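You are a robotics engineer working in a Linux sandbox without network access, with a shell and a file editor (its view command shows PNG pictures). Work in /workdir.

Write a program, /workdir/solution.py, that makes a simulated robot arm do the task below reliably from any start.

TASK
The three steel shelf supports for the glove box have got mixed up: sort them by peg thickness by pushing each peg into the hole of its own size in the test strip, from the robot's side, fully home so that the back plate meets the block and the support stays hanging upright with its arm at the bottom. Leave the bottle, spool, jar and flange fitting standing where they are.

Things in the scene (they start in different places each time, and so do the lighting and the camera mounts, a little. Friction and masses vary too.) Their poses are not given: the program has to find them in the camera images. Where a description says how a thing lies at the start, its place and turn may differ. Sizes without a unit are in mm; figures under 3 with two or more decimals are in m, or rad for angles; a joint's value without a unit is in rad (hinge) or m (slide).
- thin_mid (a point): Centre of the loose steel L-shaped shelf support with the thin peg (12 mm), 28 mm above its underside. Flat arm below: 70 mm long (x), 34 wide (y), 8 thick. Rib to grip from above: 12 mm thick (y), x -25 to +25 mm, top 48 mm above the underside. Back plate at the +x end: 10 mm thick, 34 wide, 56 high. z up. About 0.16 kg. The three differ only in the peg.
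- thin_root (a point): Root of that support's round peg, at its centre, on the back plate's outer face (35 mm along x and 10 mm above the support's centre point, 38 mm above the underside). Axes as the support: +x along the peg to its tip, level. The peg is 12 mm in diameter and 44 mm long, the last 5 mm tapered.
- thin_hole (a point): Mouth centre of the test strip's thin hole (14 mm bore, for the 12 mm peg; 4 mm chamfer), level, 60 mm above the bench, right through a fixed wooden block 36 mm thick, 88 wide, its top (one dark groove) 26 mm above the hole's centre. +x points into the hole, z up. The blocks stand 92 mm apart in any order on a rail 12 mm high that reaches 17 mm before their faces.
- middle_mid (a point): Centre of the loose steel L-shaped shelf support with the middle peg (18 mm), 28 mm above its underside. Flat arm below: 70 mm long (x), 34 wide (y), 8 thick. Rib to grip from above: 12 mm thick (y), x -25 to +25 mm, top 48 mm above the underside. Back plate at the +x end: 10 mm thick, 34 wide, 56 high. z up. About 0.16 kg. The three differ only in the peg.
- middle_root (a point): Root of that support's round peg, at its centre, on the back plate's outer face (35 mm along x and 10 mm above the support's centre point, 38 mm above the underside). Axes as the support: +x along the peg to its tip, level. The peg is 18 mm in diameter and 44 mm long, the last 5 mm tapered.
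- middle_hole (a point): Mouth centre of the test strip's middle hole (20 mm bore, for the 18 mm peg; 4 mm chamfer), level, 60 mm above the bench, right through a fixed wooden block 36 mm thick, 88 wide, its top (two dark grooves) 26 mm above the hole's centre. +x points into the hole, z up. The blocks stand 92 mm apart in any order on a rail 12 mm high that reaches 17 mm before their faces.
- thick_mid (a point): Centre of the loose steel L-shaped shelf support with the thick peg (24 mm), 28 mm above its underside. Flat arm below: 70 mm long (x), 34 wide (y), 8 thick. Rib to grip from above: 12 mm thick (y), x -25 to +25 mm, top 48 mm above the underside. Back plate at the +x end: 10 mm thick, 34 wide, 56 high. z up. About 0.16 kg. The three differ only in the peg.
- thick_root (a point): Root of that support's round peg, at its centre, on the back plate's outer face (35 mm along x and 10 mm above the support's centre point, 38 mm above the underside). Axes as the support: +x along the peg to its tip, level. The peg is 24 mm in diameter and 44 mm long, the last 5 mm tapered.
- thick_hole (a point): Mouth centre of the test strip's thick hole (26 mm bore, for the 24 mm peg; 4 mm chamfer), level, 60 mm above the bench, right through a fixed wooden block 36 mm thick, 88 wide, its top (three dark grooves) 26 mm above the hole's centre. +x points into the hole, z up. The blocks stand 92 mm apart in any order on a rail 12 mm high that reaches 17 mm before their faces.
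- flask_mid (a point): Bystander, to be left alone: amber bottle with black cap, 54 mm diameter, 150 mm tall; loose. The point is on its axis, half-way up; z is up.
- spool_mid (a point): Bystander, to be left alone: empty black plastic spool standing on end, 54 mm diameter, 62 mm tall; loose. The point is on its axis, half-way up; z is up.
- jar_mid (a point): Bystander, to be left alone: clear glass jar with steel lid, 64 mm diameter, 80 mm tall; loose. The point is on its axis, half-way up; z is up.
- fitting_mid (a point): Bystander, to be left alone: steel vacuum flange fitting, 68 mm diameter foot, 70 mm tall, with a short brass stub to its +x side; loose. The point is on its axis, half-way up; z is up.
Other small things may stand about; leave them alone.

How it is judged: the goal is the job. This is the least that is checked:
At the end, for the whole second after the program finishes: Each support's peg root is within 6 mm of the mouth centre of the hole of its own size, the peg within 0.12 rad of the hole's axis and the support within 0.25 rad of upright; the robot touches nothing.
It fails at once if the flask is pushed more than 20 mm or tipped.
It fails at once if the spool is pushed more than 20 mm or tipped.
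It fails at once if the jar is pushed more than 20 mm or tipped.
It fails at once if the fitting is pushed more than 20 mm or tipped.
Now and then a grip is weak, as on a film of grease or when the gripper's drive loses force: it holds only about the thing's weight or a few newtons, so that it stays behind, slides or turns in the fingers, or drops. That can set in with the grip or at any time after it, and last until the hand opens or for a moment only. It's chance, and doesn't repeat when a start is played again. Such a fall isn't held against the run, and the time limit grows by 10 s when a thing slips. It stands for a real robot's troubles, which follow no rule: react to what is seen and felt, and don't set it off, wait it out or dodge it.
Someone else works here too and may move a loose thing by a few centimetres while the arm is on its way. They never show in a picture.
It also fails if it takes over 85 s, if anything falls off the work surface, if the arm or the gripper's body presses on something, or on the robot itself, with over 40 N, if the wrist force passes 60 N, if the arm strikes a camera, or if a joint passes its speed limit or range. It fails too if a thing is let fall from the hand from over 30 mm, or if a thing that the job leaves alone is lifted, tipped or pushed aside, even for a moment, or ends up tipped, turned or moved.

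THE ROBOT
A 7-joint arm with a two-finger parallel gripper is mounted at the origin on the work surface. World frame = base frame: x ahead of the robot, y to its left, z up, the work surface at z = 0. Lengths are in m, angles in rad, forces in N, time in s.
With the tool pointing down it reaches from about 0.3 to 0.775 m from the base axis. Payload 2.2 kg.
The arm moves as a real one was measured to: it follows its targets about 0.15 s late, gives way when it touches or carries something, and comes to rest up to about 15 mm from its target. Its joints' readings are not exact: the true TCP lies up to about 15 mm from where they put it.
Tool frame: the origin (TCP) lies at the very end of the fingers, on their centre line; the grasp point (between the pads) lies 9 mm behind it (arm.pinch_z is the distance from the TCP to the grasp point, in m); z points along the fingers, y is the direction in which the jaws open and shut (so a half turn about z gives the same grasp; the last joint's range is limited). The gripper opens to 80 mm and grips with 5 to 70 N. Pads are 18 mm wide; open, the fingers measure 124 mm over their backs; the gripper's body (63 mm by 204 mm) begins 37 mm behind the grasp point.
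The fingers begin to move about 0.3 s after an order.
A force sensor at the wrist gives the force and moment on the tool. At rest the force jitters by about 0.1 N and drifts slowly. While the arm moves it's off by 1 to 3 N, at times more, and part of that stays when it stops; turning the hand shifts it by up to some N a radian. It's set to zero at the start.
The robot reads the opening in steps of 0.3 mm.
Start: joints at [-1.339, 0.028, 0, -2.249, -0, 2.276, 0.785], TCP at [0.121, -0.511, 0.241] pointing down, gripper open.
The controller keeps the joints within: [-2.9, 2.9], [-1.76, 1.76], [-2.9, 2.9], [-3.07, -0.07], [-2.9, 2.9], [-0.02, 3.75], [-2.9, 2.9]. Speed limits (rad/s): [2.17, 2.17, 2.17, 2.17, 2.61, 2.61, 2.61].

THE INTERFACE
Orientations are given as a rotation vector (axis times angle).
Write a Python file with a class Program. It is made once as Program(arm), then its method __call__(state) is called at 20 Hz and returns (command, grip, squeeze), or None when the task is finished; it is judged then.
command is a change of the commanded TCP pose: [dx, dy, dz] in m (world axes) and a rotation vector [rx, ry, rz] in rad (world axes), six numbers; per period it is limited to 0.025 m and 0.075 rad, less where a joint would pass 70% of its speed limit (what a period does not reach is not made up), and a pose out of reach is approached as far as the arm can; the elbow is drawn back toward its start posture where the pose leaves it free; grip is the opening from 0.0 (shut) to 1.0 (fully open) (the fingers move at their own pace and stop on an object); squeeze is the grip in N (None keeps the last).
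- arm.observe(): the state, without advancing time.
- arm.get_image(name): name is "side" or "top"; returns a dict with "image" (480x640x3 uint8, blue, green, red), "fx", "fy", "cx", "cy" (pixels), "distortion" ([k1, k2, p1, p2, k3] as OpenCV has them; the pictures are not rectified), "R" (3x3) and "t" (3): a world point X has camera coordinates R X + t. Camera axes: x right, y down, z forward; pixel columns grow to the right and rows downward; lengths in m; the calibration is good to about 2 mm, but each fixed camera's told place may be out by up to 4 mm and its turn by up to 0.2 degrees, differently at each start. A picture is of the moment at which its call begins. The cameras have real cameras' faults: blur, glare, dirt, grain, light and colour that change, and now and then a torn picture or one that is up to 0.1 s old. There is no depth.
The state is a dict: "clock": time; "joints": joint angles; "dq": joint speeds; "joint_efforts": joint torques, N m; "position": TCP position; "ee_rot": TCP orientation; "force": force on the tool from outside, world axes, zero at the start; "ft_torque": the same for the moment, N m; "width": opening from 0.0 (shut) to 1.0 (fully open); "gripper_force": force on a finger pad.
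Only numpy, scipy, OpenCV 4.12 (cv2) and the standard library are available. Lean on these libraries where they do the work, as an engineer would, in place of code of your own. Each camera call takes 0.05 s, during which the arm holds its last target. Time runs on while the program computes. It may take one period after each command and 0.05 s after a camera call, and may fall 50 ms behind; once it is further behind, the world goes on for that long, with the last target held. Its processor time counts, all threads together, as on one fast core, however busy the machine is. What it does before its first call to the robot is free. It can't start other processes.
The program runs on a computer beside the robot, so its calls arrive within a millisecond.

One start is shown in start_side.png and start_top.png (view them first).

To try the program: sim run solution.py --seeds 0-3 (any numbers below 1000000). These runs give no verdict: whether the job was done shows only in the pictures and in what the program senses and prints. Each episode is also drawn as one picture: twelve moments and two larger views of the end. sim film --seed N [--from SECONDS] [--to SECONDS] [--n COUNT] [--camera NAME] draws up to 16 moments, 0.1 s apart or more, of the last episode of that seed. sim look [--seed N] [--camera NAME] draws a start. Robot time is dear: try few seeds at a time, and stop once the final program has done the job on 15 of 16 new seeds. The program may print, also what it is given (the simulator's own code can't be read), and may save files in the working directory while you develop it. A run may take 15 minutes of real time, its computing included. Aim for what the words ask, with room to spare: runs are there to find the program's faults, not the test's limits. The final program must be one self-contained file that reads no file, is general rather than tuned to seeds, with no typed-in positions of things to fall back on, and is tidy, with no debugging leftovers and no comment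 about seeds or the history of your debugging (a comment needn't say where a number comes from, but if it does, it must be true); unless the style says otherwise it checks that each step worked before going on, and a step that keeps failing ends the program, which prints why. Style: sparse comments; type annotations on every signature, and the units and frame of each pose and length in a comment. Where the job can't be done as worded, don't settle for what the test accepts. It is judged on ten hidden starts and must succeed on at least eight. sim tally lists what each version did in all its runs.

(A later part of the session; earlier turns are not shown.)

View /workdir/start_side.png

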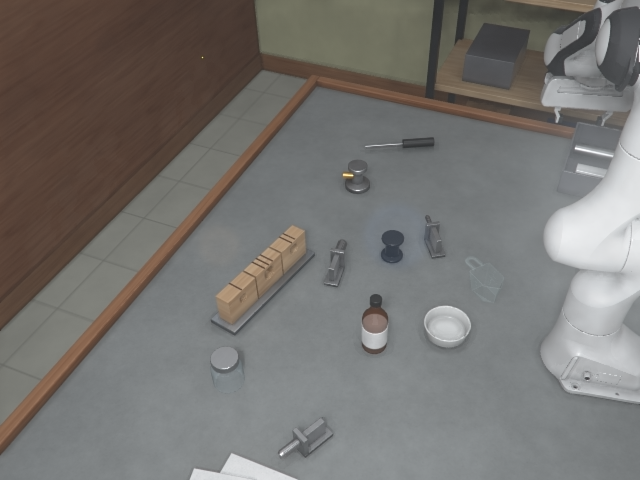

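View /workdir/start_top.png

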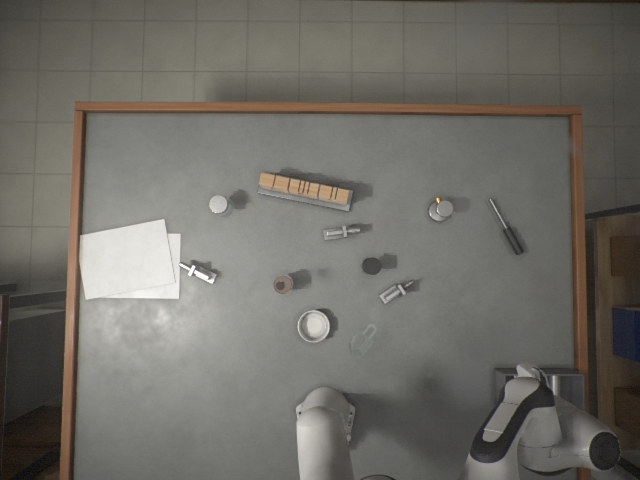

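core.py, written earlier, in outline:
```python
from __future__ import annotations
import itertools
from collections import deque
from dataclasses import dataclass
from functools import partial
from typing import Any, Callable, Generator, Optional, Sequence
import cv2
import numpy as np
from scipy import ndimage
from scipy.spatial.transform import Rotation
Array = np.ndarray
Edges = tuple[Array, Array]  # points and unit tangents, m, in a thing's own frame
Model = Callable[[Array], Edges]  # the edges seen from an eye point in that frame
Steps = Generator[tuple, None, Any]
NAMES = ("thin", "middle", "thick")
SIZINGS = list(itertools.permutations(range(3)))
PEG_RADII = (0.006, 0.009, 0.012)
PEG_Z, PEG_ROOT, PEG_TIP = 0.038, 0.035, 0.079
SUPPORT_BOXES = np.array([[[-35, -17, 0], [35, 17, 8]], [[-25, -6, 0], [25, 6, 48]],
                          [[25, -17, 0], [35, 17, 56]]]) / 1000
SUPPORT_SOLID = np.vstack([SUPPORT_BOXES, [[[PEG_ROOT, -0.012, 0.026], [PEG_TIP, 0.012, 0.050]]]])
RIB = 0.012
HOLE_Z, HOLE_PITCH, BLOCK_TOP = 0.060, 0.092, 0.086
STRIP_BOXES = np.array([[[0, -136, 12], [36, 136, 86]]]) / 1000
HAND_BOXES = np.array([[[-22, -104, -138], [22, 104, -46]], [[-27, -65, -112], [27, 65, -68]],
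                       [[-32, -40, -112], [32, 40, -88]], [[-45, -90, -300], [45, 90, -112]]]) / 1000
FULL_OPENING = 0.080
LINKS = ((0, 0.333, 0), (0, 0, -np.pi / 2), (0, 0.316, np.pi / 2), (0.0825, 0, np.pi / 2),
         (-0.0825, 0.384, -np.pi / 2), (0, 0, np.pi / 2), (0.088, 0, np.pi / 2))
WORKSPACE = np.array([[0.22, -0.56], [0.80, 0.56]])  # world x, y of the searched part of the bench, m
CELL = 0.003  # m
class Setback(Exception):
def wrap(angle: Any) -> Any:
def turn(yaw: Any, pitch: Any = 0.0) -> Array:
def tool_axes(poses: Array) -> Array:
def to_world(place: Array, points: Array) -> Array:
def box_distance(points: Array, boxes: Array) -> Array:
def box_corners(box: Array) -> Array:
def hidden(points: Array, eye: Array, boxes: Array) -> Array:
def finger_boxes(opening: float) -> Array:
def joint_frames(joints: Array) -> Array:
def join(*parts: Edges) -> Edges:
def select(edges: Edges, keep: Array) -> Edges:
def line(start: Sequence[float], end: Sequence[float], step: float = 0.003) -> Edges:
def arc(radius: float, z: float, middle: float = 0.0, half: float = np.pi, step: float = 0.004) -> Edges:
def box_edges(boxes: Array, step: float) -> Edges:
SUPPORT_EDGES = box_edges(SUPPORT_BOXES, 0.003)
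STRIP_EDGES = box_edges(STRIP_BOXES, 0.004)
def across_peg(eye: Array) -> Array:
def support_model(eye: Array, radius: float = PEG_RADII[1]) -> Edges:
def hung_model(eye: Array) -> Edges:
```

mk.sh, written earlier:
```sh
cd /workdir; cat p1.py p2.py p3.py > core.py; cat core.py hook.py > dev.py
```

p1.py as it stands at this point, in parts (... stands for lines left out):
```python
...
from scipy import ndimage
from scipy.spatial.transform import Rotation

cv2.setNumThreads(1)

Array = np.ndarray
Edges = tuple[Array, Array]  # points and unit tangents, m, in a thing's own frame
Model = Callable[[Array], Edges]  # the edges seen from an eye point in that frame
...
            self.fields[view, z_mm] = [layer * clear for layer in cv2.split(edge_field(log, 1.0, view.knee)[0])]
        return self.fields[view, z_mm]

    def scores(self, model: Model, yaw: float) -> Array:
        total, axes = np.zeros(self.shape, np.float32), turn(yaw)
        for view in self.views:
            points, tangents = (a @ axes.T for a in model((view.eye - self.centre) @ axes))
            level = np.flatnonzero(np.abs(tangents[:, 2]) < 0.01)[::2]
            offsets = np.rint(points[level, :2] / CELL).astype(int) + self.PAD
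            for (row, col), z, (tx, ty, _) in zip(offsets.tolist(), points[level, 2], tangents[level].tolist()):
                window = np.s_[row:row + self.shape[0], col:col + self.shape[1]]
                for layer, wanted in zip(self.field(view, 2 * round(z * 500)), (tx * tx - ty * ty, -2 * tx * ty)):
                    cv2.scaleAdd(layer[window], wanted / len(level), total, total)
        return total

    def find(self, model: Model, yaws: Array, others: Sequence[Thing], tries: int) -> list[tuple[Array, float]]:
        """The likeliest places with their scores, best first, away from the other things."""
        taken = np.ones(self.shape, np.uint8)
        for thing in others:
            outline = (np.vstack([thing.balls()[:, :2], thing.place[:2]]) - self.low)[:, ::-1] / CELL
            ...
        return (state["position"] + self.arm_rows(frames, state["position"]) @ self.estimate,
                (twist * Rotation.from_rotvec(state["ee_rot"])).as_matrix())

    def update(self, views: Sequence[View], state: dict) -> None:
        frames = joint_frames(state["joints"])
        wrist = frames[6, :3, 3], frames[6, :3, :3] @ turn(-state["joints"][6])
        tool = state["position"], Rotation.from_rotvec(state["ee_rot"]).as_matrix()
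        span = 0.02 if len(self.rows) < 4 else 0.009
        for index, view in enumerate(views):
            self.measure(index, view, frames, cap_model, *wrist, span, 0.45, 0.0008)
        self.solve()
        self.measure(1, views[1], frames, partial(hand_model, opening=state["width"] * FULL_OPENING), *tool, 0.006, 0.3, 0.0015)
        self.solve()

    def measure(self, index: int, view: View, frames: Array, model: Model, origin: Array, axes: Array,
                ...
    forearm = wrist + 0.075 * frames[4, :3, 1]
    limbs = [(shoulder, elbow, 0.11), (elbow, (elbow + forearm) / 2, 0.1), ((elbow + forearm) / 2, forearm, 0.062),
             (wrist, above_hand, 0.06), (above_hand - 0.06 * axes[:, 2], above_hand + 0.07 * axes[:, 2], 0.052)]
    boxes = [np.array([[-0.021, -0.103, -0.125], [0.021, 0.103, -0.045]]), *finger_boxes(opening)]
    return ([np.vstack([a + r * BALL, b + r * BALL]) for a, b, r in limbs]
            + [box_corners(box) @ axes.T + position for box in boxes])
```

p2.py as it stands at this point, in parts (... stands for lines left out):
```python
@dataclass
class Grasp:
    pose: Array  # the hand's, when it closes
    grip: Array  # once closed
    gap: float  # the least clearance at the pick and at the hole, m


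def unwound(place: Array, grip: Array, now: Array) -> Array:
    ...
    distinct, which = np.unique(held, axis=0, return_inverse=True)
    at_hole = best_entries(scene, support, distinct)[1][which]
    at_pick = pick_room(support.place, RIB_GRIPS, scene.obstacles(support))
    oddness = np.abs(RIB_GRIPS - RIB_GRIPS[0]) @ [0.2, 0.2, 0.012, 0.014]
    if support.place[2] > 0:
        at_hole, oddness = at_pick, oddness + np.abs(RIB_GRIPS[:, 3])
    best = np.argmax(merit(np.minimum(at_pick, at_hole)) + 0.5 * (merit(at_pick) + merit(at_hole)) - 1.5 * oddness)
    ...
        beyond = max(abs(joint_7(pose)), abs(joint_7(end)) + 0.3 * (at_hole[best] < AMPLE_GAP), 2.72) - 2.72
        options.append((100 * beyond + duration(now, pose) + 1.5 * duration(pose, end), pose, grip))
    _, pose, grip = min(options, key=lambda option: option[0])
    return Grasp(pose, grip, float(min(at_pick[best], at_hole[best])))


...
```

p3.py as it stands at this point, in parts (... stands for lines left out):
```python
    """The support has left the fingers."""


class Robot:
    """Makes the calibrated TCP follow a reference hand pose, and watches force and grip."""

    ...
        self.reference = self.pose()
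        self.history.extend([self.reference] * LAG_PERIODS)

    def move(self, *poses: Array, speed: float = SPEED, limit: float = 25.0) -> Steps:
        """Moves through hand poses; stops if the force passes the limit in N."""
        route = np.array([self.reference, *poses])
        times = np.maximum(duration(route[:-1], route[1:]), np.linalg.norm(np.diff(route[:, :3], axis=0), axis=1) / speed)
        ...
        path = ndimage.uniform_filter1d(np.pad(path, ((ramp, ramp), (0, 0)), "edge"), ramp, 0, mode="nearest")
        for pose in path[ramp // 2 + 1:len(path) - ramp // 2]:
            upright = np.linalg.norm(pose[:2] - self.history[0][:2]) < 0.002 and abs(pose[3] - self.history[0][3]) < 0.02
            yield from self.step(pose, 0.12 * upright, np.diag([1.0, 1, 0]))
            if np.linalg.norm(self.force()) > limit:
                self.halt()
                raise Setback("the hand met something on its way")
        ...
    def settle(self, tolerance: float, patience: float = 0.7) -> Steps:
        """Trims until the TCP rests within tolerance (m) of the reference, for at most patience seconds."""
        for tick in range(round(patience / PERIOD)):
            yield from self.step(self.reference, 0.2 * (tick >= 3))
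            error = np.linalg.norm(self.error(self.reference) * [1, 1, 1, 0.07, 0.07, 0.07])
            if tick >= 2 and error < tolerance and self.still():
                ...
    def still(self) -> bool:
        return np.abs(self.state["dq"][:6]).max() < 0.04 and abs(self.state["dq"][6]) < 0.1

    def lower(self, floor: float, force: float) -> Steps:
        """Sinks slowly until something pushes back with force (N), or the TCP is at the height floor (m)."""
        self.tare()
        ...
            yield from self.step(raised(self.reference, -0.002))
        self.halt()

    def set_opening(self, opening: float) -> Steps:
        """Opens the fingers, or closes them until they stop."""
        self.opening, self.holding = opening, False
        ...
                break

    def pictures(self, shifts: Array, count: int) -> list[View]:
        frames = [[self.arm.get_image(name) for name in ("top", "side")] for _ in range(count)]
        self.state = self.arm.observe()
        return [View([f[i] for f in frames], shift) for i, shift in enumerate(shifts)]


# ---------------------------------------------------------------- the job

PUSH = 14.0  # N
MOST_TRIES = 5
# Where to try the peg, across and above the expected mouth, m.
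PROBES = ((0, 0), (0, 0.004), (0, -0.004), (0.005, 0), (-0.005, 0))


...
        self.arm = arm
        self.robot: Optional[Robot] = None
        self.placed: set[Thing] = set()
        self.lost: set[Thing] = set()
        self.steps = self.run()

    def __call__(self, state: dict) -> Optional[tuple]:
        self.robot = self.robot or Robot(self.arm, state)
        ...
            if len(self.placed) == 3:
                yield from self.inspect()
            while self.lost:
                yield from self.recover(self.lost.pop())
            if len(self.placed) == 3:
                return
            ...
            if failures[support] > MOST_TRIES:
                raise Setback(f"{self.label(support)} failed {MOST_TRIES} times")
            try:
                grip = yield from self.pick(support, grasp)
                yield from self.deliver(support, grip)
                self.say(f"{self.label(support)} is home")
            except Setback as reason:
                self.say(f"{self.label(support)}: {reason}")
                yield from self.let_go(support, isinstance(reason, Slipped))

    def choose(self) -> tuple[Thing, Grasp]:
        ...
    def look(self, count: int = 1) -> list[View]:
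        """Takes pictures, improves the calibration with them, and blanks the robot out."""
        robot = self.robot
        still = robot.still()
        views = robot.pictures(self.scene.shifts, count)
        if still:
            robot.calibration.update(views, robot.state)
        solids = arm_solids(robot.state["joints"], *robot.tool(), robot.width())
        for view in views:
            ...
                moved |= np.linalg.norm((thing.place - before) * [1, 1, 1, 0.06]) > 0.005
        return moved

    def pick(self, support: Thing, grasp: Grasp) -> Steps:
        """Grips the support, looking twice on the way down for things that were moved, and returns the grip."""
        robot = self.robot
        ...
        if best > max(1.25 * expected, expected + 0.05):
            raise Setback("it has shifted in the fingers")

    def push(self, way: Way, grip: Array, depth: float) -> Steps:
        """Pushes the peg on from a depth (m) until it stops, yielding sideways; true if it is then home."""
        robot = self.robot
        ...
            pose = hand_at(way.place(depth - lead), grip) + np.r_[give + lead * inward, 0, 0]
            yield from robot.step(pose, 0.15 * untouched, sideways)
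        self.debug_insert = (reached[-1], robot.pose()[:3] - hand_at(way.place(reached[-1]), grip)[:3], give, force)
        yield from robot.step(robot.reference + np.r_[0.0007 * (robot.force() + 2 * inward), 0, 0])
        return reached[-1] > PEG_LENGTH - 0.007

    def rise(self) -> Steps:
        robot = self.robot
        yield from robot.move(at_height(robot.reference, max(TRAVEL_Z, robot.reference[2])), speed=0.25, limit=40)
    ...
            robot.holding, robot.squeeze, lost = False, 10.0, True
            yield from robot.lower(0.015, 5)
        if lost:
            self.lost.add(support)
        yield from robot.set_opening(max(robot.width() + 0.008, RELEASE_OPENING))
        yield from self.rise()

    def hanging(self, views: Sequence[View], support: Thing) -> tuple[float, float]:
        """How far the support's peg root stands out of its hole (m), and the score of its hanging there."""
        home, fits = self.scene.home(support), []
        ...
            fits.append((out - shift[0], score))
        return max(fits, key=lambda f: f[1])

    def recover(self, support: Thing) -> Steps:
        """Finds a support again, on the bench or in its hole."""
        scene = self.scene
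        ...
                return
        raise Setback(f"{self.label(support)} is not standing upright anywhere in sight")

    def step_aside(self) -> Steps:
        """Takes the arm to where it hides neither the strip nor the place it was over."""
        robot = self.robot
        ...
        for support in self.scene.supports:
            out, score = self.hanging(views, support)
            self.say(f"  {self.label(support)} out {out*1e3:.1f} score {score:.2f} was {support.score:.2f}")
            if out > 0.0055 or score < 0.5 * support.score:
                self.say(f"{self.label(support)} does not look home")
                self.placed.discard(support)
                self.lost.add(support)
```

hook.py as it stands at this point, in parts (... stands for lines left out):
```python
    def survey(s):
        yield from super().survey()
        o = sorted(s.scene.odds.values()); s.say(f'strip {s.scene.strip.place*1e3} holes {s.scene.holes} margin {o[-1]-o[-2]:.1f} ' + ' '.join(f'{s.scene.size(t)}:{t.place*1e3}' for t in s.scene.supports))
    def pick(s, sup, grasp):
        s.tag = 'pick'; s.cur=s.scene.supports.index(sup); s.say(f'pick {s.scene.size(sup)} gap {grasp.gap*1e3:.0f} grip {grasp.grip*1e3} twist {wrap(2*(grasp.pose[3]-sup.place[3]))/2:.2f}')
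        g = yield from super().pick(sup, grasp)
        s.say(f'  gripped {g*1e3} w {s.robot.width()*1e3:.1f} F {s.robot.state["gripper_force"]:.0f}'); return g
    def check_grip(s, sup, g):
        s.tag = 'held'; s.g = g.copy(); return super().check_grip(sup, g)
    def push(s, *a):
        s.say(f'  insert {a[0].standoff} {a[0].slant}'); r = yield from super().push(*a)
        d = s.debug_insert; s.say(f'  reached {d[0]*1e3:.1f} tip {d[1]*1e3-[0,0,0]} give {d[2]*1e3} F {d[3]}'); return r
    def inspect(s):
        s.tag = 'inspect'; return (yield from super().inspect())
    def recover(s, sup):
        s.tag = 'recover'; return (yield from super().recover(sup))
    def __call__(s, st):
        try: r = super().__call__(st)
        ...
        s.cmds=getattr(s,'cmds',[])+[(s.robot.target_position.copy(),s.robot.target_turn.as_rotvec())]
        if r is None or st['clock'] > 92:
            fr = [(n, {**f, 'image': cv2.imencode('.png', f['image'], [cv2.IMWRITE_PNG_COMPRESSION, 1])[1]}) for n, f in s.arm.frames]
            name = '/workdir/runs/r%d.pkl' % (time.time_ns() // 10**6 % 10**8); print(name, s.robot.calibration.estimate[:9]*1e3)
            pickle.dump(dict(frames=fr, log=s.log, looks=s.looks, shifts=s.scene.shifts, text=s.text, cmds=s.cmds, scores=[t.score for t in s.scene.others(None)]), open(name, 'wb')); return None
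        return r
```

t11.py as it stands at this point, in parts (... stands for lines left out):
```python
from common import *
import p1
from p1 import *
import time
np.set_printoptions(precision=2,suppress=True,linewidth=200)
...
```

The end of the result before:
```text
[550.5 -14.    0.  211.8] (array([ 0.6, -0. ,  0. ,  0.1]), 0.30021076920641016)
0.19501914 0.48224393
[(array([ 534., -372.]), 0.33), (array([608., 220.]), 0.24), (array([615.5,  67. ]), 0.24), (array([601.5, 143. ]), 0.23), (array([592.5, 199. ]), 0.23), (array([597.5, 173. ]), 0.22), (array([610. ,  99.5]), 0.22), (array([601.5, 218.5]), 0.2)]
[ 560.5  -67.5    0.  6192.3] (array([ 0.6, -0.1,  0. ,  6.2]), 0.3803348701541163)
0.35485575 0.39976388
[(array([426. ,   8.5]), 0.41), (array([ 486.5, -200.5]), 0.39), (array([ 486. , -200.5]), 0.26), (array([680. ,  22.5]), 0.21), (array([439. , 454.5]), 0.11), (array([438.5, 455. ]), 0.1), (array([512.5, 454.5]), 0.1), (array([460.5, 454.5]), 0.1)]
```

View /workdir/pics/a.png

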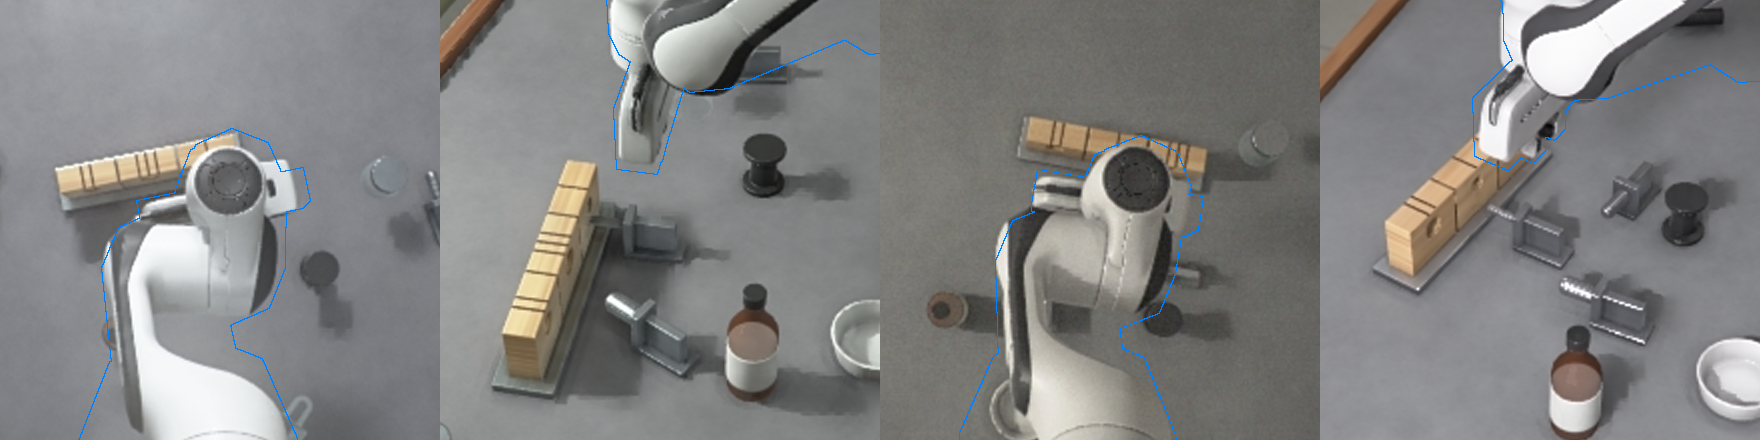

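```bash
cd /workdir; python3 - <<'E'
import re
def sub(s,a,b):
    assert s.count(a)==1,(s.count(a),a); return s.replace(a,b)
s=open('p1.py').read()
s=sub(s,"cv2.setNumThreads(1)\n","cv2.setNumThreads(1)\nnp.ones(30_000_000, np.uint8)  # freeing one large block makes the allocator reuse picture-sized ones\n")
a=s.index("    def scores(self, model");b=s.index("    def find(self, model")
s=s[:a]+'''    def scores(self, model: Model, yaw: float) -> Array:
        """Edges along and across the thing count apart, so that a long straight edge scores little."""
        totals, axes = np.zeros((2, *self.shape), np.float32), turn(yaw)
        for view in self.views:
            edges = model((view.eye - self.centre) @ axes)
            for axis, total in enumerate(totals):
                points, tangents = (a[::2] @ axes.T for a in select(edges, np.abs(edges[1][:, axis]) > 0.71))
                offsets = np.rint(points[:, :2] / CELL).astype(int) + self.PAD
                for (row, col), z, (tx, ty, _) in zip(offsets.tolist(), points[:, 2], tangents.tolist()):
                    window = np.s_[row:row + self.shape[0], col:col + self.shape[1]]
                    for layer, wanted in zip(self.field(view, 2 * round(z * 500)), (tx * tx - ty * ty, -2 * tx * ty)):
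                        cv2.scaleAdd(layer[window], wanted / len(points), total, total)
        return totals[0] + totals[1] + 2 * np.minimum(*totals)

'''+s[b:]
s=sub(s,'''        span = 0.02 if len(self.rows) < 4 else 0.009
''','''        span = 0.02 if len(self.rows) < 4 else 0.009
        sway = 0.02 * np.abs(state["dq"][:6]).max()  # m
''')
s=sub(s,"span, 0.45, 0.0008)","span, 0.45, np.hypot(0.0008, sway))")
s=sub(s,'''        self.measure(1, views[1], frames, partial(hand_model, opening=state["width"] * FULL_OPENING), *tool, 0.006, 0.3, 0.0015)
''','''        hand = partial(hand_model, opening=state["width"] * FULL_OPENING)
        self.measure(1, views[1], frames, hand, *tool, 0.006, 0.3, np.hypot(0.0015, sway))
''')
s=sub(s,"    boxes = [np.array([[-0.021, -0.103, -0.125], [0.021, 0.103, -0.045]]), *finger_boxes(opening)]\n    return ([np.vstack([a + r * BALL, b + r * BALL]) for a, b, r in limbs]\n            + [box_corners(box) @ axes.T + position for box in boxes])",
'''    parts = [box_corners(np.array([[-0.020, -0.102, -0.125], [0.020, 0.102, -0.046]]))]
    for finger in finger_boxes(opening):
        corners = box_corners(finger)
        corners[:, 1] -= 0.008 * np.sign(corners[:, 1]) * (corners[:, 2] == 0) * (np.abs(corners[:, 1]) > opening / 2 + 0.01)
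        parts.append(corners)
    return [np.vstack([a + r * BALL, b + r * BALL]) for a, b, r in limbs] + [p @ axes.T + position for p in parts]''')
open('p1.py','w').write(s)

s=open('p2.py').read()
s=sub(s,"    oddness = np.abs(RIB_GRIPS - RIB_GRIPS[0]) @ [0.2, 0.2, 0.012, 0.014]\n","    oddness = np.abs(RIB_GRIPS - RIB_GRIPS[0]) @ [0.25, 0.2, 0.012, 0.02] + 0.004 * (RIB_GRIPS[:, 0] < -0.01)\n")
s=sub(s,"    grip: Array  # once closed\n","    grip: Array  # once closed\n    twisted: bool\n")
s=sub(s,"Grasp(pose, grip, float(","Grasp(pose, grip, RIB_GRIPS[best, 3] != 0, float(")
open('p2.py','w').write(s)

s=open('p3.py').read()
s=sub(s,'''class Robot:''','''class WeakGrip(Setback):
    """The fingers press with much less than the ordered force."""


class Robot:''')
s=sub(s,'''    def move(self, *poses: Array, speed: float = SPEED, limit: float = 25.0) -> Steps:
        """Moves through hand poses; stops if the force passes the limit in N."""''','''    def relax(self, lean: Array) -> None:
        """Stops pressing on things, but for a lean (world, m)."""
        self.reference = np.r_[self.pose()[:3] + lean, self.reference[3:]]
        self.history.extend([self.reference] * LAG_PERIODS)
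        self.trim[:3], self.heading[:] = 0, 0

    def move(self, *poses: Array, speed: float = SPEED, limit: float = 25.0, least_grip: float = 0.0) -> Steps:
        """Moves through hand poses; stops if the wrist force passes limit or the grip falls under least_grip (N)."""''')
s=sub(s,'''            yield from self.step(pose, 0.12 * upright, np.diag([1.0, 1, 0]))
''','''            yield from self.step(pose, 0.12 * upright, np.diag([1, 1, 0.7 * (speed < 0.13)]))
            if self.state["gripper_force"] < least_grip:
                raise WeakGrip("the grip is weak")
''')
s=sub(s,"self.step(self.reference, 0.2 * (tick >= 3))","self.step(self.reference, 0.16 * (tick >= 2))")
s=sub(s,'''        frames = [[self.arm.get_image(name) for name in ("top", "side")] for _ in range(count)]
        self.state = self.arm.observe()
        return [View([f[i] for f in frames], shift) for i, shift in enumerate(shifts)]
''','''        """The top and the side view; the state becomes that of their moment."""
        top, side = [], []
        for _ in range(count):
            top.append(self.arm.get_image("top"))
            self.state = self.arm.observe()
            side.append(self.arm.get_image("side"))
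        return [View(top, shifts[0]), View(side, shifts[1])]
''')
s=sub(s,'''        still = robot.still()
        views = robot.pictures(self.scene.shifts, count)
        if still:
''','''        views = robot.pictures(self.scene.shifts, count)
        if np.abs(robot.state["dq"]).max() < 0.2:
''')
s=sub(s,"self.lost: set[Thing] = set()","self.lost: dict[Thing, Array] = {}  # with the world x, y where each was last known, m")
s=sub(s,"self.recover(self.lost.pop())","self.recover(*self.lost.popitem())")
s=sub(s,'''                grip = yield from self.pick(support, grasp)
                yield from self.deliver(support, grip)
''','''                grasp = yield from self.approach(support, grasp)
                yield from self.reseat(support, grasp) if support.place[2] > 0 else self.deliver(support, grasp)
                yield from self.release(support)
''')
s=sub(s,"self.let_go(support, isinstance(reason, Slipped))","self.let_go(support)")
s=sub(s,"isinstance","isinstance") if 0 else s
a=s.index("    def pick(self");b=s.index("    def push(self")
s=s[:a]+'''    def approach(self, support: Thing, grasp: Grasp) -> Steps:
        """Brings the open fingers around the rib, looking twice on the way for things that were moved."""
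        robot = self.robot
        robot.opening, self.touched = OPENING, False
        for height, speed, tolerance, within in ((TRAVEL_Z, SPEED, 0.008, np.inf), (0.10, 0.2, 0.015, 0.2)):
            yield from robot.move(at_height(grasp.pose, height), speed=speed)
            yield from robot.settle(tolerance, 0.8 if height == TRAVEL_Z else 0.3)
            before = support.place
            if self.follow(self.look(), support.place, within):
                self.say("something has been moved")
                grasp = plan_grasp(self.scene, support, robot.reference)
                if grasp.gap < LEAST_GAP or height != TRAVEL_Z:
                    raise Setback("the grasp has to be planned afresh")
                yield from robot.move(at_height(grasp.pose, height))
            else:
                grasp.pose[:4] += support.place - before
        if not robot.calibration.seen():
            raise Setback("the cameras have not made out the wrist")
        robot.tare()
        self.touched = True
        yield from robot.move(grasp.pose, speed=0.10, limit=8)
        return grasp

    def close(self, support: Thing, grasp: Grasp) -> Steps:
        """Closes on the rib and returns the grip as it turned out."""
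        robot = self.robot
        yield from robot.settle(0.003, 0.5)
        robot.squeeze = SQUEEZE
        yield from robot.set_opening(0.0)
        if abs(robot.width() - RIB) > 0.002:
            raise Setback("the fingers did not close on the rib")
        robot.holding = True
        pose, heading = robot.pose(), turn(support.place[3])[:, 0]
        self.standing_z = pose[2]
        return np.r_[(pose[:3] - support.place[:3]) @ heading, pose[2] - support.place[2], pose[4], grasp.grip[3]]

    def lift(self, support: Thing, grasp: Grasp) -> Steps:
        """Picks the support up, gripping anew if the fingers lose their force, and returns the grip."""
        robot = self.robot
        for _ in range(3):
            grip = yield from self.close(support, grasp)
            try:
                yield from robot.move(at_height(robot.reference, CARRY_HEIGHTS[0] + grip[1]), speed=0.2, least_grip=SQUEEZE / 4)
                return grip
            except WeakGrip:
                self.say("the grip is weak: gripping anew")
                yield from robot.move(grasp.pose, speed=0.10, limit=12)
                yield from robot.set_opening(RELEASE_OPENING)
        raise Setback("the grip stays weak")

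    def deliver(self, support: Thing, grasp: Grasp) -> Steps:
        grip = yield from self.lift(support, grasp)
        while True:
            way, grip = yield from self.carry(support, grip, grasp.twisted)
            if (yield from self.insert(support, way, grip)):
                return
            self.scene.rule_out(support)
            self.say(f"the peg is too thick for that hole: it must be {self.label(support)}")

    def reseat(self, support: Thing, grasp: Grasp) -> Steps:
        """Pushes a support on that hangs part of the way in its hole."""
        grip = yield from self.close(support, grasp)
        way = Way(unwound(self.scene.home(support), grip, self.robot.reference), 0.0, 0.0)
        if not (yield from self.push(way, grip, way.depth(support.place))):
            self.robot.holding = False
            raise Setback("it is stuck in its hole")

    def way_in(self, support: Thing, grip: Array) -> tuple[Way, float]:
        best, gap = best_entries(self.scene, support, grip[None])
        return Way(unwound(self.scene.home(support), grip, self.robot.reference), *ENTRIES[best[0]]), gap[0]

    def carry(self, support: Thing, grip: Array, twisted: bool) -> Steps:
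        """Takes the support to the mouth of its hole; returns the way in and the grip as last seen."""
        robot = self.robot
        way, _ = self.way_in(support, grip)
        route = plan_carry(place_of(robot.reference, grip), way.place(-way.standoff), grip, self.scene.obstacles(support))
        if route[0, 2] > robot.reference[2] + 0.005:
            yield from robot.move(route[0], speed=0.25)
        yield from robot.move(*route[1:])
        yield from robot.settle(0.008)
        views = self.look()
        self.follow(views, way.home, 0.22, support)
        seen = self.check_grip(views, grip, twisted)
        way, gap = self.way_in(support, seen)
        start = hand_at(way.place(-way.standoff), seen)
        if np.abs(start - robot.reference)[[0, 1, 3]].max() > 0.003:
            yield from robot.move(at_height(start, robot.reference[2]), speed=0.1)
        if gap < -0.002:
            raise Setback("there is no room at its hole with this grip")
        robot.tare()
        yield from robot.move(start, speed=0.12 if gap >= FAIR_GAP else 0.07, limit=9)
        return way, seen

    def check_grip(self, views: Sequence[View], grip: Array, loose: bool) -> Array:
        """The grip, corrected if the support sits further along; raises if it has sunk or turned in the fingers."""
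        place, pinch = place_of(self.robot.pose(), grip), np.array([grip[0], 0, grip[1] + self.arm.pinch_z])
        _, _, expected = fit_tilted(views, support_model, place, pinch, [0], [0.0012] * 3, 1)
        along = [fit_tilted(views, support_model, np.r_[to_world(place, np.array([x, 0, 0])), place[3]], pinch, [0], [0.0012] * 3, 1)
                 for x in SLIDES]
        index = int(np.argmax([score for _, _, score in along]))
        slide, level = SLIDES[index] + along[index][0][0], along[index][2]
        shift, pitch, best = fit_tilted(views, support_model, place, pinch, np.arange(-0.3, 0.9, 0.1), [0.003, 0, 0.003], 4)
        self.say(f"  held {expected:.2f} level {level:.2f} {slide*1e3:.1f} best {best:.2f} {shift*1e3} {pitch:.2f}")
        if best > max(1.25 * level, level + 0.06):
            raise Setback("it has shifted in the fingers")
        return grip - [slide, 0, 0, 0] if level > expected + (0.02 if loose else 0.05) else grip

    def insert(self, support: Thing, way: Way, grip: Array) -> Steps:
        """Tries the peg at and around the mouth until it is home; false if it must be thicker than it looked."""
        robot = self.robot
        for tries, probe in enumerate(PROBES):
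            if tries == 2 and self.scene.may_be_thicker(support):
                return False
            probing = Way(np.r_[to_world(way.home, np.array([0, *probe])), way.home[3]], way.standoff, way.slant)
            if tries:
                yield from robot.move(hand_at(probing.place(-way.standoff), grip), speed=0.05)
            yield from robot.settle(0.002, 0.6)
            if (yield from self.push(probing, grip, -way.standoff)):
                return True
            self.say(f"{self.label(support)} does not go in")
            depths = np.linspace(way.depth(place_of(robot.pose(), grip)), -way.standoff, 5)
            yield from robot.move(*hand_at(probing.place(depths), grip), speed=0.05, limit=40)
            yield from robot.settle(0.004, 0.4)
            grip = self.check_grip(self.look(), grip, True)
        raise Setback("the peg does not find the hole")

'''+s[b:]
s=sub(s,"        yield from robot.step(robot.reference + np.r_[0.0007 * (robot.force() + 2 * inward), 0, 0])\n","        robot.relax(0.001 * inward)\n")
a=s.index("    def rise(self");b=s.index("    def hanging(self")
s=s[:a]+'''    def release(self, support: Thing) -> Steps:
        """Lets go of a support that is home, and draws the fingers back from its plate as they rise."""
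        robot = self.robot
        self.scene.seat(support)
        self.placed.add(support)
        yield from robot.set_opening(RELEASE_OPENING)
        back = robot.reference - np.r_[0.008 * turn(support.place[3])[:, 0], 0, 0]
        yield from robot.move(raised(back, 0.004), at_height(back, TRAVEL_Z), speed=0.22, limit=40)

    def let_go(self, support: Thing) -> Steps:
        """Frees the hand after a setback, first standing the support on the bench if it is still held."""
        robot = self.robot
        if self.touched and support not in self.placed:
            self.lost[support] = robot.pose()[:2]
        if robot.holding:
            robot.holding = False
            yield from robot.lower(self.standing_z - 0.002)
        yield from robot.set_opening(max(robot.width() + 0.008, RELEASE_OPENING))
        yield from robot.move(at_height(robot.reference, max(TRAVEL_Z, robot.reference[2])), speed=0.22, limit=40)

'''+s[b:]
a=s.index("    def lower(self");b=s.index("    def set_opening(")
s=s[:a]+'''    def lower(self, floor: float) -> Steps:
        """Sinks to the TCP height floor (m) or until stopped, gripping lightly so that a tilted load can right itself."""
        self.tare()
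        while self.force()[2] < 6 and self.reference[2] > floor:
            near = self.reference[2] < floor + 0.04
            self.squeeze = 10.0 if near else self.squeeze
            yield from self.step(raised(self.reference, -0.003 if near else -0.007))
        yield from self.wait(0.15)
        self.relax(np.zeros(3))

'''+s[b:]
a=s.index("    def recover(self");b=s.index("    def step_aside(")
s=s[:a]+'''    def recover(self, support: Thing, near: Array) -> Steps:
        """Finds a support again, on the bench or in its hole, first around a world x, y (m) and then anywhere."""
        scene = self.scene
        for window in ((near - 0.11, near + 0.11), WORKSPACE):
            if window is WORKSPACE:
                yield from self.step_aside()
            yield from self.robot.settle(0.01, 0.4)
            views = self.look(3)
            place, score = Search(views, *window).find(support_model, ALL_YAWS, scene.others(support), 6)[0]
            out, hung = self.hanging(views, support)
            self.say(f"  found {place*1e3} {score:.2f} was {support.score:.2f}; hung {out*1e3:.1f} {hung:.2f}")
            if hung > score:
                home = scene.home(support)
                place, score = np.r_[to_world(home, np.array([-out, 0, -0.003])), home[3]], hung
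            support.place = place
            if score > (0.62 if window is WORKSPACE else 0.75) * support.score and share_in_sight(views, support) > 0.6:
                return
        raise Setback(f"{self.label(support)} is not standing upright anywhere in sight")

'''+s[b:]
s=sub(s,"out > 0.0055 or score < 0.5 * support.score","out > 0.008 or score < 0.4 * support.score")
s=sub(s,"self.lost.add(support)","self.lost[support] = support.place[:2]")
s=sub(s,"MOST_TRIES = 5\n","MOST_TRIES = 5\nSLIDES = np.arange(-0.008, 0.018, 0.003)  # how far a support may sit forward of where it was gripped, m\n")
s=sub(s,"        self.steps = self.run()\n","        self.touched, self.standing_z = False, 0.0  # the TCP's height (m) when the held support stood on the bench\n        self.steps = self.run()\n")
open('p3.py','w').write(s)
s=open('p1.py').read()
s=sub(s,"    def update(self, views","    def seen(self) -> bool:\n        return len(self.rows) > 3\n\n    def update(self, views")
s=sub(s,"span = 0.02 if len(self.rows) < 4 else 0.009","span = 0.009 if self.seen() else 0.02")
open('p1.py','w').write(s)

s=open('hook.py').read()
a=s.index("    def pick(s");b=s.index("    def push(s")
s=s[:a]+'''    def approach(s, sup, grasp):
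        s.tag = 'pick'; s.cur=s.scene.supports.index(sup); s.say(f'pick {s.scene.size(sup)} gap {grasp.gap*1e3:.0f} grip {grasp.grip*1e3} twist {wrap(2*(grasp.pose[3]-sup.place[3]))/2:.2f}')
        return (yield from super().approach(sup, grasp))
    def close(s, sup, grasp):
        g = yield from super().close(sup, grasp); s.tag = 'held'; s.g = g.copy()
        s.say(f'  gripped {g*1e3} w {s.robot.width()*1e3:.1f} F {s.robot.state["gripper_force"]:.0f}'); return g
'''+s[b:]
s=s.replace("def recover(s, sup):","def recover(s, *a):").replace("super().recover(sup)","super().recover(*a)")
s=s.replace("print(name, s.robot","print(name, 'weak', [round(l[0]['clock'],1) for l in s.log if l[4] and l[0]['gripper_force']<45][::8], s.robot")
open('hook.py','w').write(s)
E
sh mk.sh; sed -i 's/^import p1$/import core as p1,sys/; s/^from p1 import \*/from core import */; s/^pickle.dump(SC.*//' t11.py; python3 t11.py; mv runs/* old/;  time sim run dev.py --seeds 8-11 | grep -v drawn
```

```text
0 [0.1  0.15 1.21] [0.14 0.51 0.71 0.1 ] [-0.06 -0.02  0.53] True 1.5085280289999998 2.1980656320000005
0 [0.1  0.15 0.61] [0.14 0.51 0.71 0.1 ] [-0.12  0.   -1.14] True 0.8410040350000001 0.9255188749999999
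1 [0.71 0.1  0.11] [0.51 0.15 0.15 0.01] [ 0.1  -0.1   0.51] True 0.535121942 0.991256817
1 [0.71 0.51 0.11] [0.51 0.15 0.15 0.01] [ 0.1  -0.1   0.51] True 0.07628891599999932 0.9692400440000011
9 [0.51 0.51 3.37] [0.5  0.71 0.51 0.1 ] [-0.05  0.15 -0.31] True 0.07730701299999865 0.9270766269999982
9 [0.51 1.62 3.37] [0.5  0.5  0.51 0.11] [-0.07  0.15  0.25] True 0.07596622900000227 0.9237144730000004
16 [0.52 0.5  0.51] [0.4  0.15 3.2  0.6 ] [-0.01  0.38 -0.27] True 0.10167349000000314 1.1691820550000003
24 [0.11 1.   0.79] [0.11 0.5  3.41 0.01] [0.07 0.08 1.19] True 0.07471147799999756 0.904146132000001
33 [0.1  0.5  4.56] [0.71 0.51 0.11 0.01] [-0.07 -0.36  0.85] True 0.07588873999999635 0.9457248989999982
[-1.06 -0.91  0.22  0.22  0.28  0.32  0.33  0.33  0.37  0.42] [ 9  9  2 13  2 21] 2.4597525159185976
[0.5, 1.7, 0.7, 0.6, -1.0, -2.0, 0.3, -0.2, -0.6, 1.2, 1.9, 1.1, 0.3] [0.0, 2.1, 2.4, 1.1, 0.1, -3.8, -1.0, -0.3, 0.1, 1.3, 3.0, 2.7, 1.2]
[-0.87 -0.67  0.28  0.36  0.38  0.43  0.47  0.53  0.62  0.65] [ 9  9  2  2 21 33] 3.1765779388882844
[0.5, 2.3, 0.9, 0.9, -1.3, -2.6, 0.4, -0.6, -1.1, 1.9, 2.8, 1.6, 0.4] [-0.4, 2.5, 3.4, 1.8, 0.0, -5.0, -1.1, -1.0, 0.0, 1.8, 4.4, 4.1, 1.8]
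[-0.53 -0.25  0.35  0.42  0.45  0.66  0.69  0.87  1.05  1.06] [ 9  9  2 21  2 21] 4.300058765746551
[0.6, 2.9, 1.1, 1.4, -1.7, -3.4, 0.5, -1.2, -1.8, 2.7, 4.0, 2.3, 0.5] [-0.9, 2.8, 4.7, 2.6, -0.2, -6.6, -1.2, -2.1, -0.2, 2.5, 6.3, 6.0, 2.6]
seed 8: ran (85.96 s, 8.11 s of it while the program computed)
  peaks (forces smoothed over 0.04 s; joint_speed as a share of its limit): {'wrist_N': 16.35, 'joint_speed': 0.7}; upsets: ['thin_support was moved 16 mm at 3.6 s']
  printed:
      0.2 s: strip [592.4 -23.    0.  116.3] holes (2, 0, 1) margin 2.6 2:[ 393.   269.     0.  3272.5] 1:[ 533.  -324.5    0.  4067.9] 0:[ 463.5   24.     0.  5356.9]
      0.2 s: pick 0 gap 18 grip [ 7. 29.  0.  0.] twist 0.00
      4.5 s: something has been moved
      9.4 s:   gripped [   9.8   27.1 -274.4    0. ] w 11.4 F 60
     12.4 s:   held 0.17 level 0.18 2.2 best 0.17 [-4.5  0.   6. ] -0.10
     14.3 s:   insert 0.01 0.0
     16.0 s:   reached 1.7 tip [-0.2  2.4 -2. ] give [ 0.  -0.   0.9] F [-12.6  -1.7   3. ]
     16.0 s: the thin support does not go in
     17.1 s:   held 0.20 level 0.22 -4.4 best 0.23 [-9.  0.  6.] -0.10
     18.2 s:   insert 0.01 0.0
     19.7 s:   reached 2.7 tip [-0.   1.9 -1.3] give [ 0.  -0.1  3. ] F [-14.8  -1.8   8.7]
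     19.7 s: the thin support does not go in
     20.8 s:   held 0.21 level 0.21 -3.2 best 0.23 [-9.   0.   7.5] -0.10
     22.0 s:   insert 0.01 0.0
     23.7 s:   reached 1.6 tip [-0.2  2.1 -3.4] give [-0.   0.   0.5] F [-12.5  -1.5   2.7]
     23.7 s: the thin support does not go in
     24.8 s:   held 0.22 level 0.22 -2.6 best 0.25 [-10.5   0.    7.5] -0.10
     26.0 s:   insert 0.01 0.0
     27.6 s:   reached 1.6 tip [-0.1  1.1 -3.9] give [ 0.  -0.1  0.4] F [-12.4  -2.    2.6]
     27.6 s: the thin support does not go in
     28.7 s:   held 0.24 level 0.24 -2.6 best 0.26 [-9.   0.   7.5] -0.10
     30.0 s:   insert 0.01 0.0
     31.6 s:   reached 1.5 tip [-0.3  2.6 -3.6] give [ 0.  -0.1  0.4] F [-12.   -1.9   2.8]
     31.6 s: the thin support does not go in
     32.7 s:   held 0.20 level 0.20 -2.0 best 0.22 [-10.5   0.    7.5] -0.10
     32.7 s: the thin support: the peg does not find the hole
     35.5 s:   found [497.6 -29.3   0.  110.9] 0.34 was 0.37; hung 8.0 0.12
     35.5 s: pick 0 gap 25 grip [ 7. 29.  0.  0.] twist 0.00
     41.0 s:   gripped [ 7.8 28.   1.2  0. ] w 11.4 F 60
     43.0 s:   held 0.29 level 0.29 1.6 best 0.29 [1.5 0.  0. ] 0.00
     44.9 s:   insert 0.01 0.0
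     47.5 s:   reached 42.4 tip [ 0.2 -0.9  0.6] give [ 0.5 -4.1  3.3] F [-14.6  -4.9   5. ]
     49.0 s: the thin support is home
     49.0 s: pick 1 gap 16 grip [   0.    29.     0.  3141.6] twist -0.30
     54.8 s:   gripped [  -0.7   29.3   -7.6 3141.6] w 11.4 F 60
     59.0 s:   held 0.25 level 0.25 -1.4 best 0.24 [ 0.  0. -3.] 0.00
     61.6 s:   insert 0.01 0.0
     64.2 s:   reached 44.9 tip [ 0.1  0.6 -1.1] give [ 0.1 -0.9  1.6] F [-14.3  -3.5   4.9]
     65.8 s: the middle support is home
     65.8 s: pick 2 gap 14 grip [ 7. 29.  0.  0.] twist 0.00
     71.5 s:   gripped [ 4.2 26.5  2.5  0. ] w 11.4 F 60
     76.0 s:   held 0.30 level 0.30 -0.8 best 0.29 [-1.5  0.  -3. ] 0.00
     78.0 s:   insert 0.01 0.0
     80.5 s:   reached 44.9 tip [0.  0.5 0.8] give [ 0.2 -2.1  2.5] F [-13.9  -3.9   5. ]
     82.0 s: the thick support is home
     83.5 s:   the thick support out 4.0 score 0.41 was 0.43
     83.5 s:   the middle support out 4.0 score 0.36 was 0.41
     83.5 s:   the thin support out 3.0 score 0.41 was 0.37
     83.5 s: all three supports hang in their holes
    /workdir/runs/r22080619.pkl weak [9.5, 9.9, 10.3, 10.7, 11.1, 11.5, 11.9, 12.3, 12.9, 13.3, 13.8, 14.2, 14.6, 14.9] [ 3.6  8.7  0.5  1.5  0.7 -1.9  0.1 -1.5 -2.5]
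seed 9: ran (54.94 s, 4.39 s of it while the program computed)
  peaks (forces smoothed over 0.04 s; joint_speed as a share of its limit): {'wrist_N': 16.8, 'joint_speed': 0.66}; upsets: ['thin_support was moved 22 mm at 3.8 s']
  printed:
      0.3 s: strip [622.4 -88.    0.  112.4] holes (0, 1, 2) margin 2.8 2:[ 500.5  209.     0.  2175.3] 0:[456.5  69.    0.  906.3] 1:[ 456.5 -217.5    0.  3000.7]
      0.3 s: pick 0 gap 18 grip [-7. 34.  0.  0.] twist 0.00
      4.8 s: something has been moved
      9.3 s:   gripped [ 8.1 31.4  7.2  0. ] w 11.4 F 60
     12.2 s:   held 0.39 level 0.40 2.2 best 0.36 [1.5 0.  0. ] 0.00
     13.8 s:   insert 0.01 0.0
     16.2 s:   reached 43.0 tip [ 0.2 -2.1 -0.4] give [ 0.2 -1.3  2.4] F [-14.5  -1.9   4.8]
     17.6 s: the thin support is home
     17.6 s: pick 1 gap 15 grip [   0.   29. -260.    0.] twist -0.30
     24.1 s:   gripped [  -1.4   28.7 -258.6    0. ] w 11.4 F 60
     28.7 s:   held 0.24 level 0.32 -5.0 best 0.30 [-4.5  0.  -1.5] 0.00
     30.7 s:   insert 0.01 0.0
     33.2 s:   reached 44.1 tip [-0.  -0.3 -0.7] give [ 0.1 -0.7  3.5] F [-15.4  -2.    5.2]
     34.7 s: the middle support is home
     34.7 s: pick 2 gap 18 grip [ 7. 34.  0.  0.] twist 0.00
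     41.1 s:   gripped [ 6.3 33.4  9.9  0. ] w 11.4 F 60
     44.8 s:   held 0.30 level 0.30 -0.8 best 0.31 [-4.5  0.   0. ] -0.10
     46.8 s:   insert 0.01 0.0
     49.7 s:   reached 54.3 tip [ 0.2 -1.8 -0.9] give [ 0.4 -3.2  2.8] F [-14.   -3.4   4.4]
     51.1 s: the thick support is home
     52.9 s:   the thick support out 4.0 score 0.32 was 0.30
     52.9 s:   the thin support out 4.0 score 0.46 was 0.30
     52.9 s:   the middle support out 3.0 score 0.47 was 0.27
     52.9 s: all three supports hang in their holes
    /workdir/runs/r22049644.pkl weak [] [ 4.   6.8  4.3 -4.4  0.4  4.8 -0.1  2.9  5.1]
seed 10: ran (63.78 s, 6.58 s of it while the program computed)
  peaks (forces smoothed over 0.04 s; joint_speed as a share of its limit): {'wrist_N': 15.99, 'joint_speed': 0.62}
  printed:
      0.3 s: strip [ 590.8   46.7    0.  -139.4] holes (2, 0, 1) margin 4.3 1:[ 445.   -49.5    0.  1812.6] 2:[ 421.   387.     0.  5769.6] 0:[ 424.5 -199.     0.  1289. ]
      0.3 s: pick 0 gap 20 grip [ 7. 34.  0.  0.] twist 0.00
      9.2 s:   gripped [ 6.6 32.8  5.2  0. ] w 11.4 F 60
     12.6 s:   held 0.31 level 0.31 -2.0 best 0.29 [-1.5  0.  -1.5] 0.00
     14.5 s:   insert 0.01 0.0
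     17.1 s:   reached 47.8 tip [-0.2 -1.6 -0.2] give [0.  0.  2.1] F [-14.4   2.3   5.7]
     18.5 s: the thin support is home
     18.5 s: pick 1 gap 19 grip [ 7. 34.  0.  0.] twist 0.00
     24.8 s:   gripped [ 6.8 31.6 -2.4  0. ] w 11.4 F 60
     24.9 s: the grip is weak: gripping anew
     26.3 s:   gripped [ 6.7 31.8 -1.5  0. ] w 11.4 F 60
     29.9 s:   held 0.35 level 0.34 -3.2 best 0.34 [-1.5  0.  -3. ] 0.00
     31.5 s:   insert 0.01 0.0
     34.3 s:   reached 55.6 tip [-0.2 -1.5 -1.4] give [-0.  -0.   2.3] F [-14.1   1.6   4.3]
     35.8 s: the middle support is home
     35.8 s: pick 2 gap 19 grip [ 7. 29.  0.  0.] twist 0.00
     40.7 s:   gripped [ 7.6 28.9 -7.1  0. ] w 11.4 F 60
     41.6 s: the grip is weak: gripping anew
     43.1 s: the thick support: the hand met something on its way
     45.2 s:   found [ 415.6  394.3    0.  5819.6] 0.39 was 0.39; hung 20.0 0.08
     45.2 s: pick 2 gap 19 grip [ 7. 29.  0.  0.] twist 0.00
     50.2 s:   gripped [ 7.9 27.9 -1.5  0. ] w 11.4 F 59
     52.9 s:   held 0.26 level 0.26 2.8 best 0.26 [ 3.   0.  -1.5] 0.00
     54.9 s:   insert 0.01 0.0
     57.4 s:   reached 43.3 tip [-0.  -0.3 -0.8] give [-0.  -0.2  1.9] F [-14.9   1.8   4.7]
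     58.9 s: the thick support is home
     60.5 s:   the middle support out 3.0 score 0.22 was 0.39
     60.5 s:   the thick support out 3.0 score 0.35 was 0.39
     60.5 s:   the thin support out 3.0 score 0.35 was 0.36
     60.5 s: all three supports hang in their holes
    /workdir/runs/r22078311.pkl weak [24.9, 30.4, 30.8, 31.2, 31.6, 32.0, 32.4, 32.8, 33.2, 33.6, 34.0, 41.7] [ 1.4  4.5  4.1 -3.6  3.3 -2.6 -0.3 -0.5  3.1]
seed 11: ran (77.91 s, 13.71 s of it while the program computed)
  peaks (forces smoothed over 0.04 s; joint_speed as a share of its limit): {'wrist_N': 12.0, 'joint_speed': 0.59}
  printed:
      0.2 s: strip [ 546.5   32.4    0.  -186.7] holes (1, 2, 0) margin 0.5 2:[422.5 -78.    0.  725.4] 0:[ 454.5 -381.5    0.  3494.3] 1:[ 394.5  353.5    0.  1912.6]
      0.2 s: pick 2 gap 18 grip [ 7. 34.  0.  0.] twist 0.00
      5.0 s: something has been moved
      9.7 s:   gripped [ 7.3 31.8  6.6  0. ] w 11.4 F 59
     12.7 s:   held -0.04 level -0.02 -10.4 best 0.17 [ 0.  0. 15.] 0.10
     12.7 s: the thick support: it has shifted in the fingers
     16.2 s:   found [ 468.9   49.9    0.  5900.5] 0.33 was 0.31; hung -3.0 0.11
     16.2 s: pick 1 gap 25 grip [ 7. 29.  0.  0.] twist 0.00
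     19.7 s: something has been moved
     23.7 s:   gripped [ 6.7 28.4  6.7  0. ] w 11.8 F 59
     27.6 s:   held 0.11 level 0.12 2.8 best 0.30 [ 1.5  0.  13.5] 0.00
     27.6 s: the middle support: it has shifted in the fingers
     31.2 s:   found [ 441.2  -55.4    0.  6081.4] 0.39 was 0.27; hung 33.0 0.07
     31.2 s: pick 1 gap 18 grip [ 7. 34.  0.  0.] twist 0.00
     32.2 s: something has been moved
     36.5 s:   gripped [ 7.7 32.3  2.1  0. ] w 11.4 F 60
     38.0 s:   held 0.15 level 0.15 -2.6 best 0.33 [-6.  0. 12.] 0.00
     38.0 s: the middle support: it has shifted in the fingers
     41.7 s:   found [ 437.3  -52.     0.  6102.3] 0.40 was 0.27; hung 34.0 0.07
     41.7 s: pick 1 gap 18 grip [ 7. 34.  0.  0.] twist 0.00
     43.1 s: something has been moved
     47.5 s:   gripped [ 7.7 32.4  2.7  0. ] w 11.4 F 60
     48.9 s:   held 0.16 level 0.16 -2.6 best 0.39 [-4.5  0.  12. ] 0.00
     48.9 s: the middle support: it has shifted in the fingers
     52.6 s:   found [ 437.4  -52.     0.  -140. ] 0.37 was 0.27; hung 12.0 0.07
     52.6 s: pick 1 gap 18 grip [ 7. 34.  0.  0.] twist 0.00
     53.8 s: something has been moved
     58.5 s:   gripped [ 7.7 32.3  2.9  0. ] w 11.4 F 60
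     59.9 s:   held 0.16 level 0.16 -0.8 best 0.35 [-4.5  0.  12. ] 0.00
     59.9 s: the middle support: it has shifted in the fingers
     63.9 s:   found [ 438.4  -50.9    0.  6112.3] 0.42 was 0.27; hung 34.0 0.05
     63.9 s: pick 1 gap 18 grip [ 7. 34.  0.  0.] twist 0.00
     65.2 s: something has been moved
     69.6 s:   gripped [ 7.7 32.4  2.6  0. ] w 11.4 F 60
     71.1 s:   held 0.17 level 0.17 -2.0 best 0.39 [-4.5  0.  10.5] 0.00
     71.1 s: the middle support: it has shifted in the fingers
     74.8 s:   found [ 437.7  -51.6    0.  6122.3] 0.38 was 0.27; hung 12.0 0.06
     74.8 s: giving up: the middle support failed 5 times
    /workdir/runs/r22060570.pkl weak [] [ 4.5  2.1  5.7 -4.4 -1.5 -0.2 -0.1  2.7  2. ]
4 run

real	3m19.357s
user	0m0.028s
sys	0m0.018s
```

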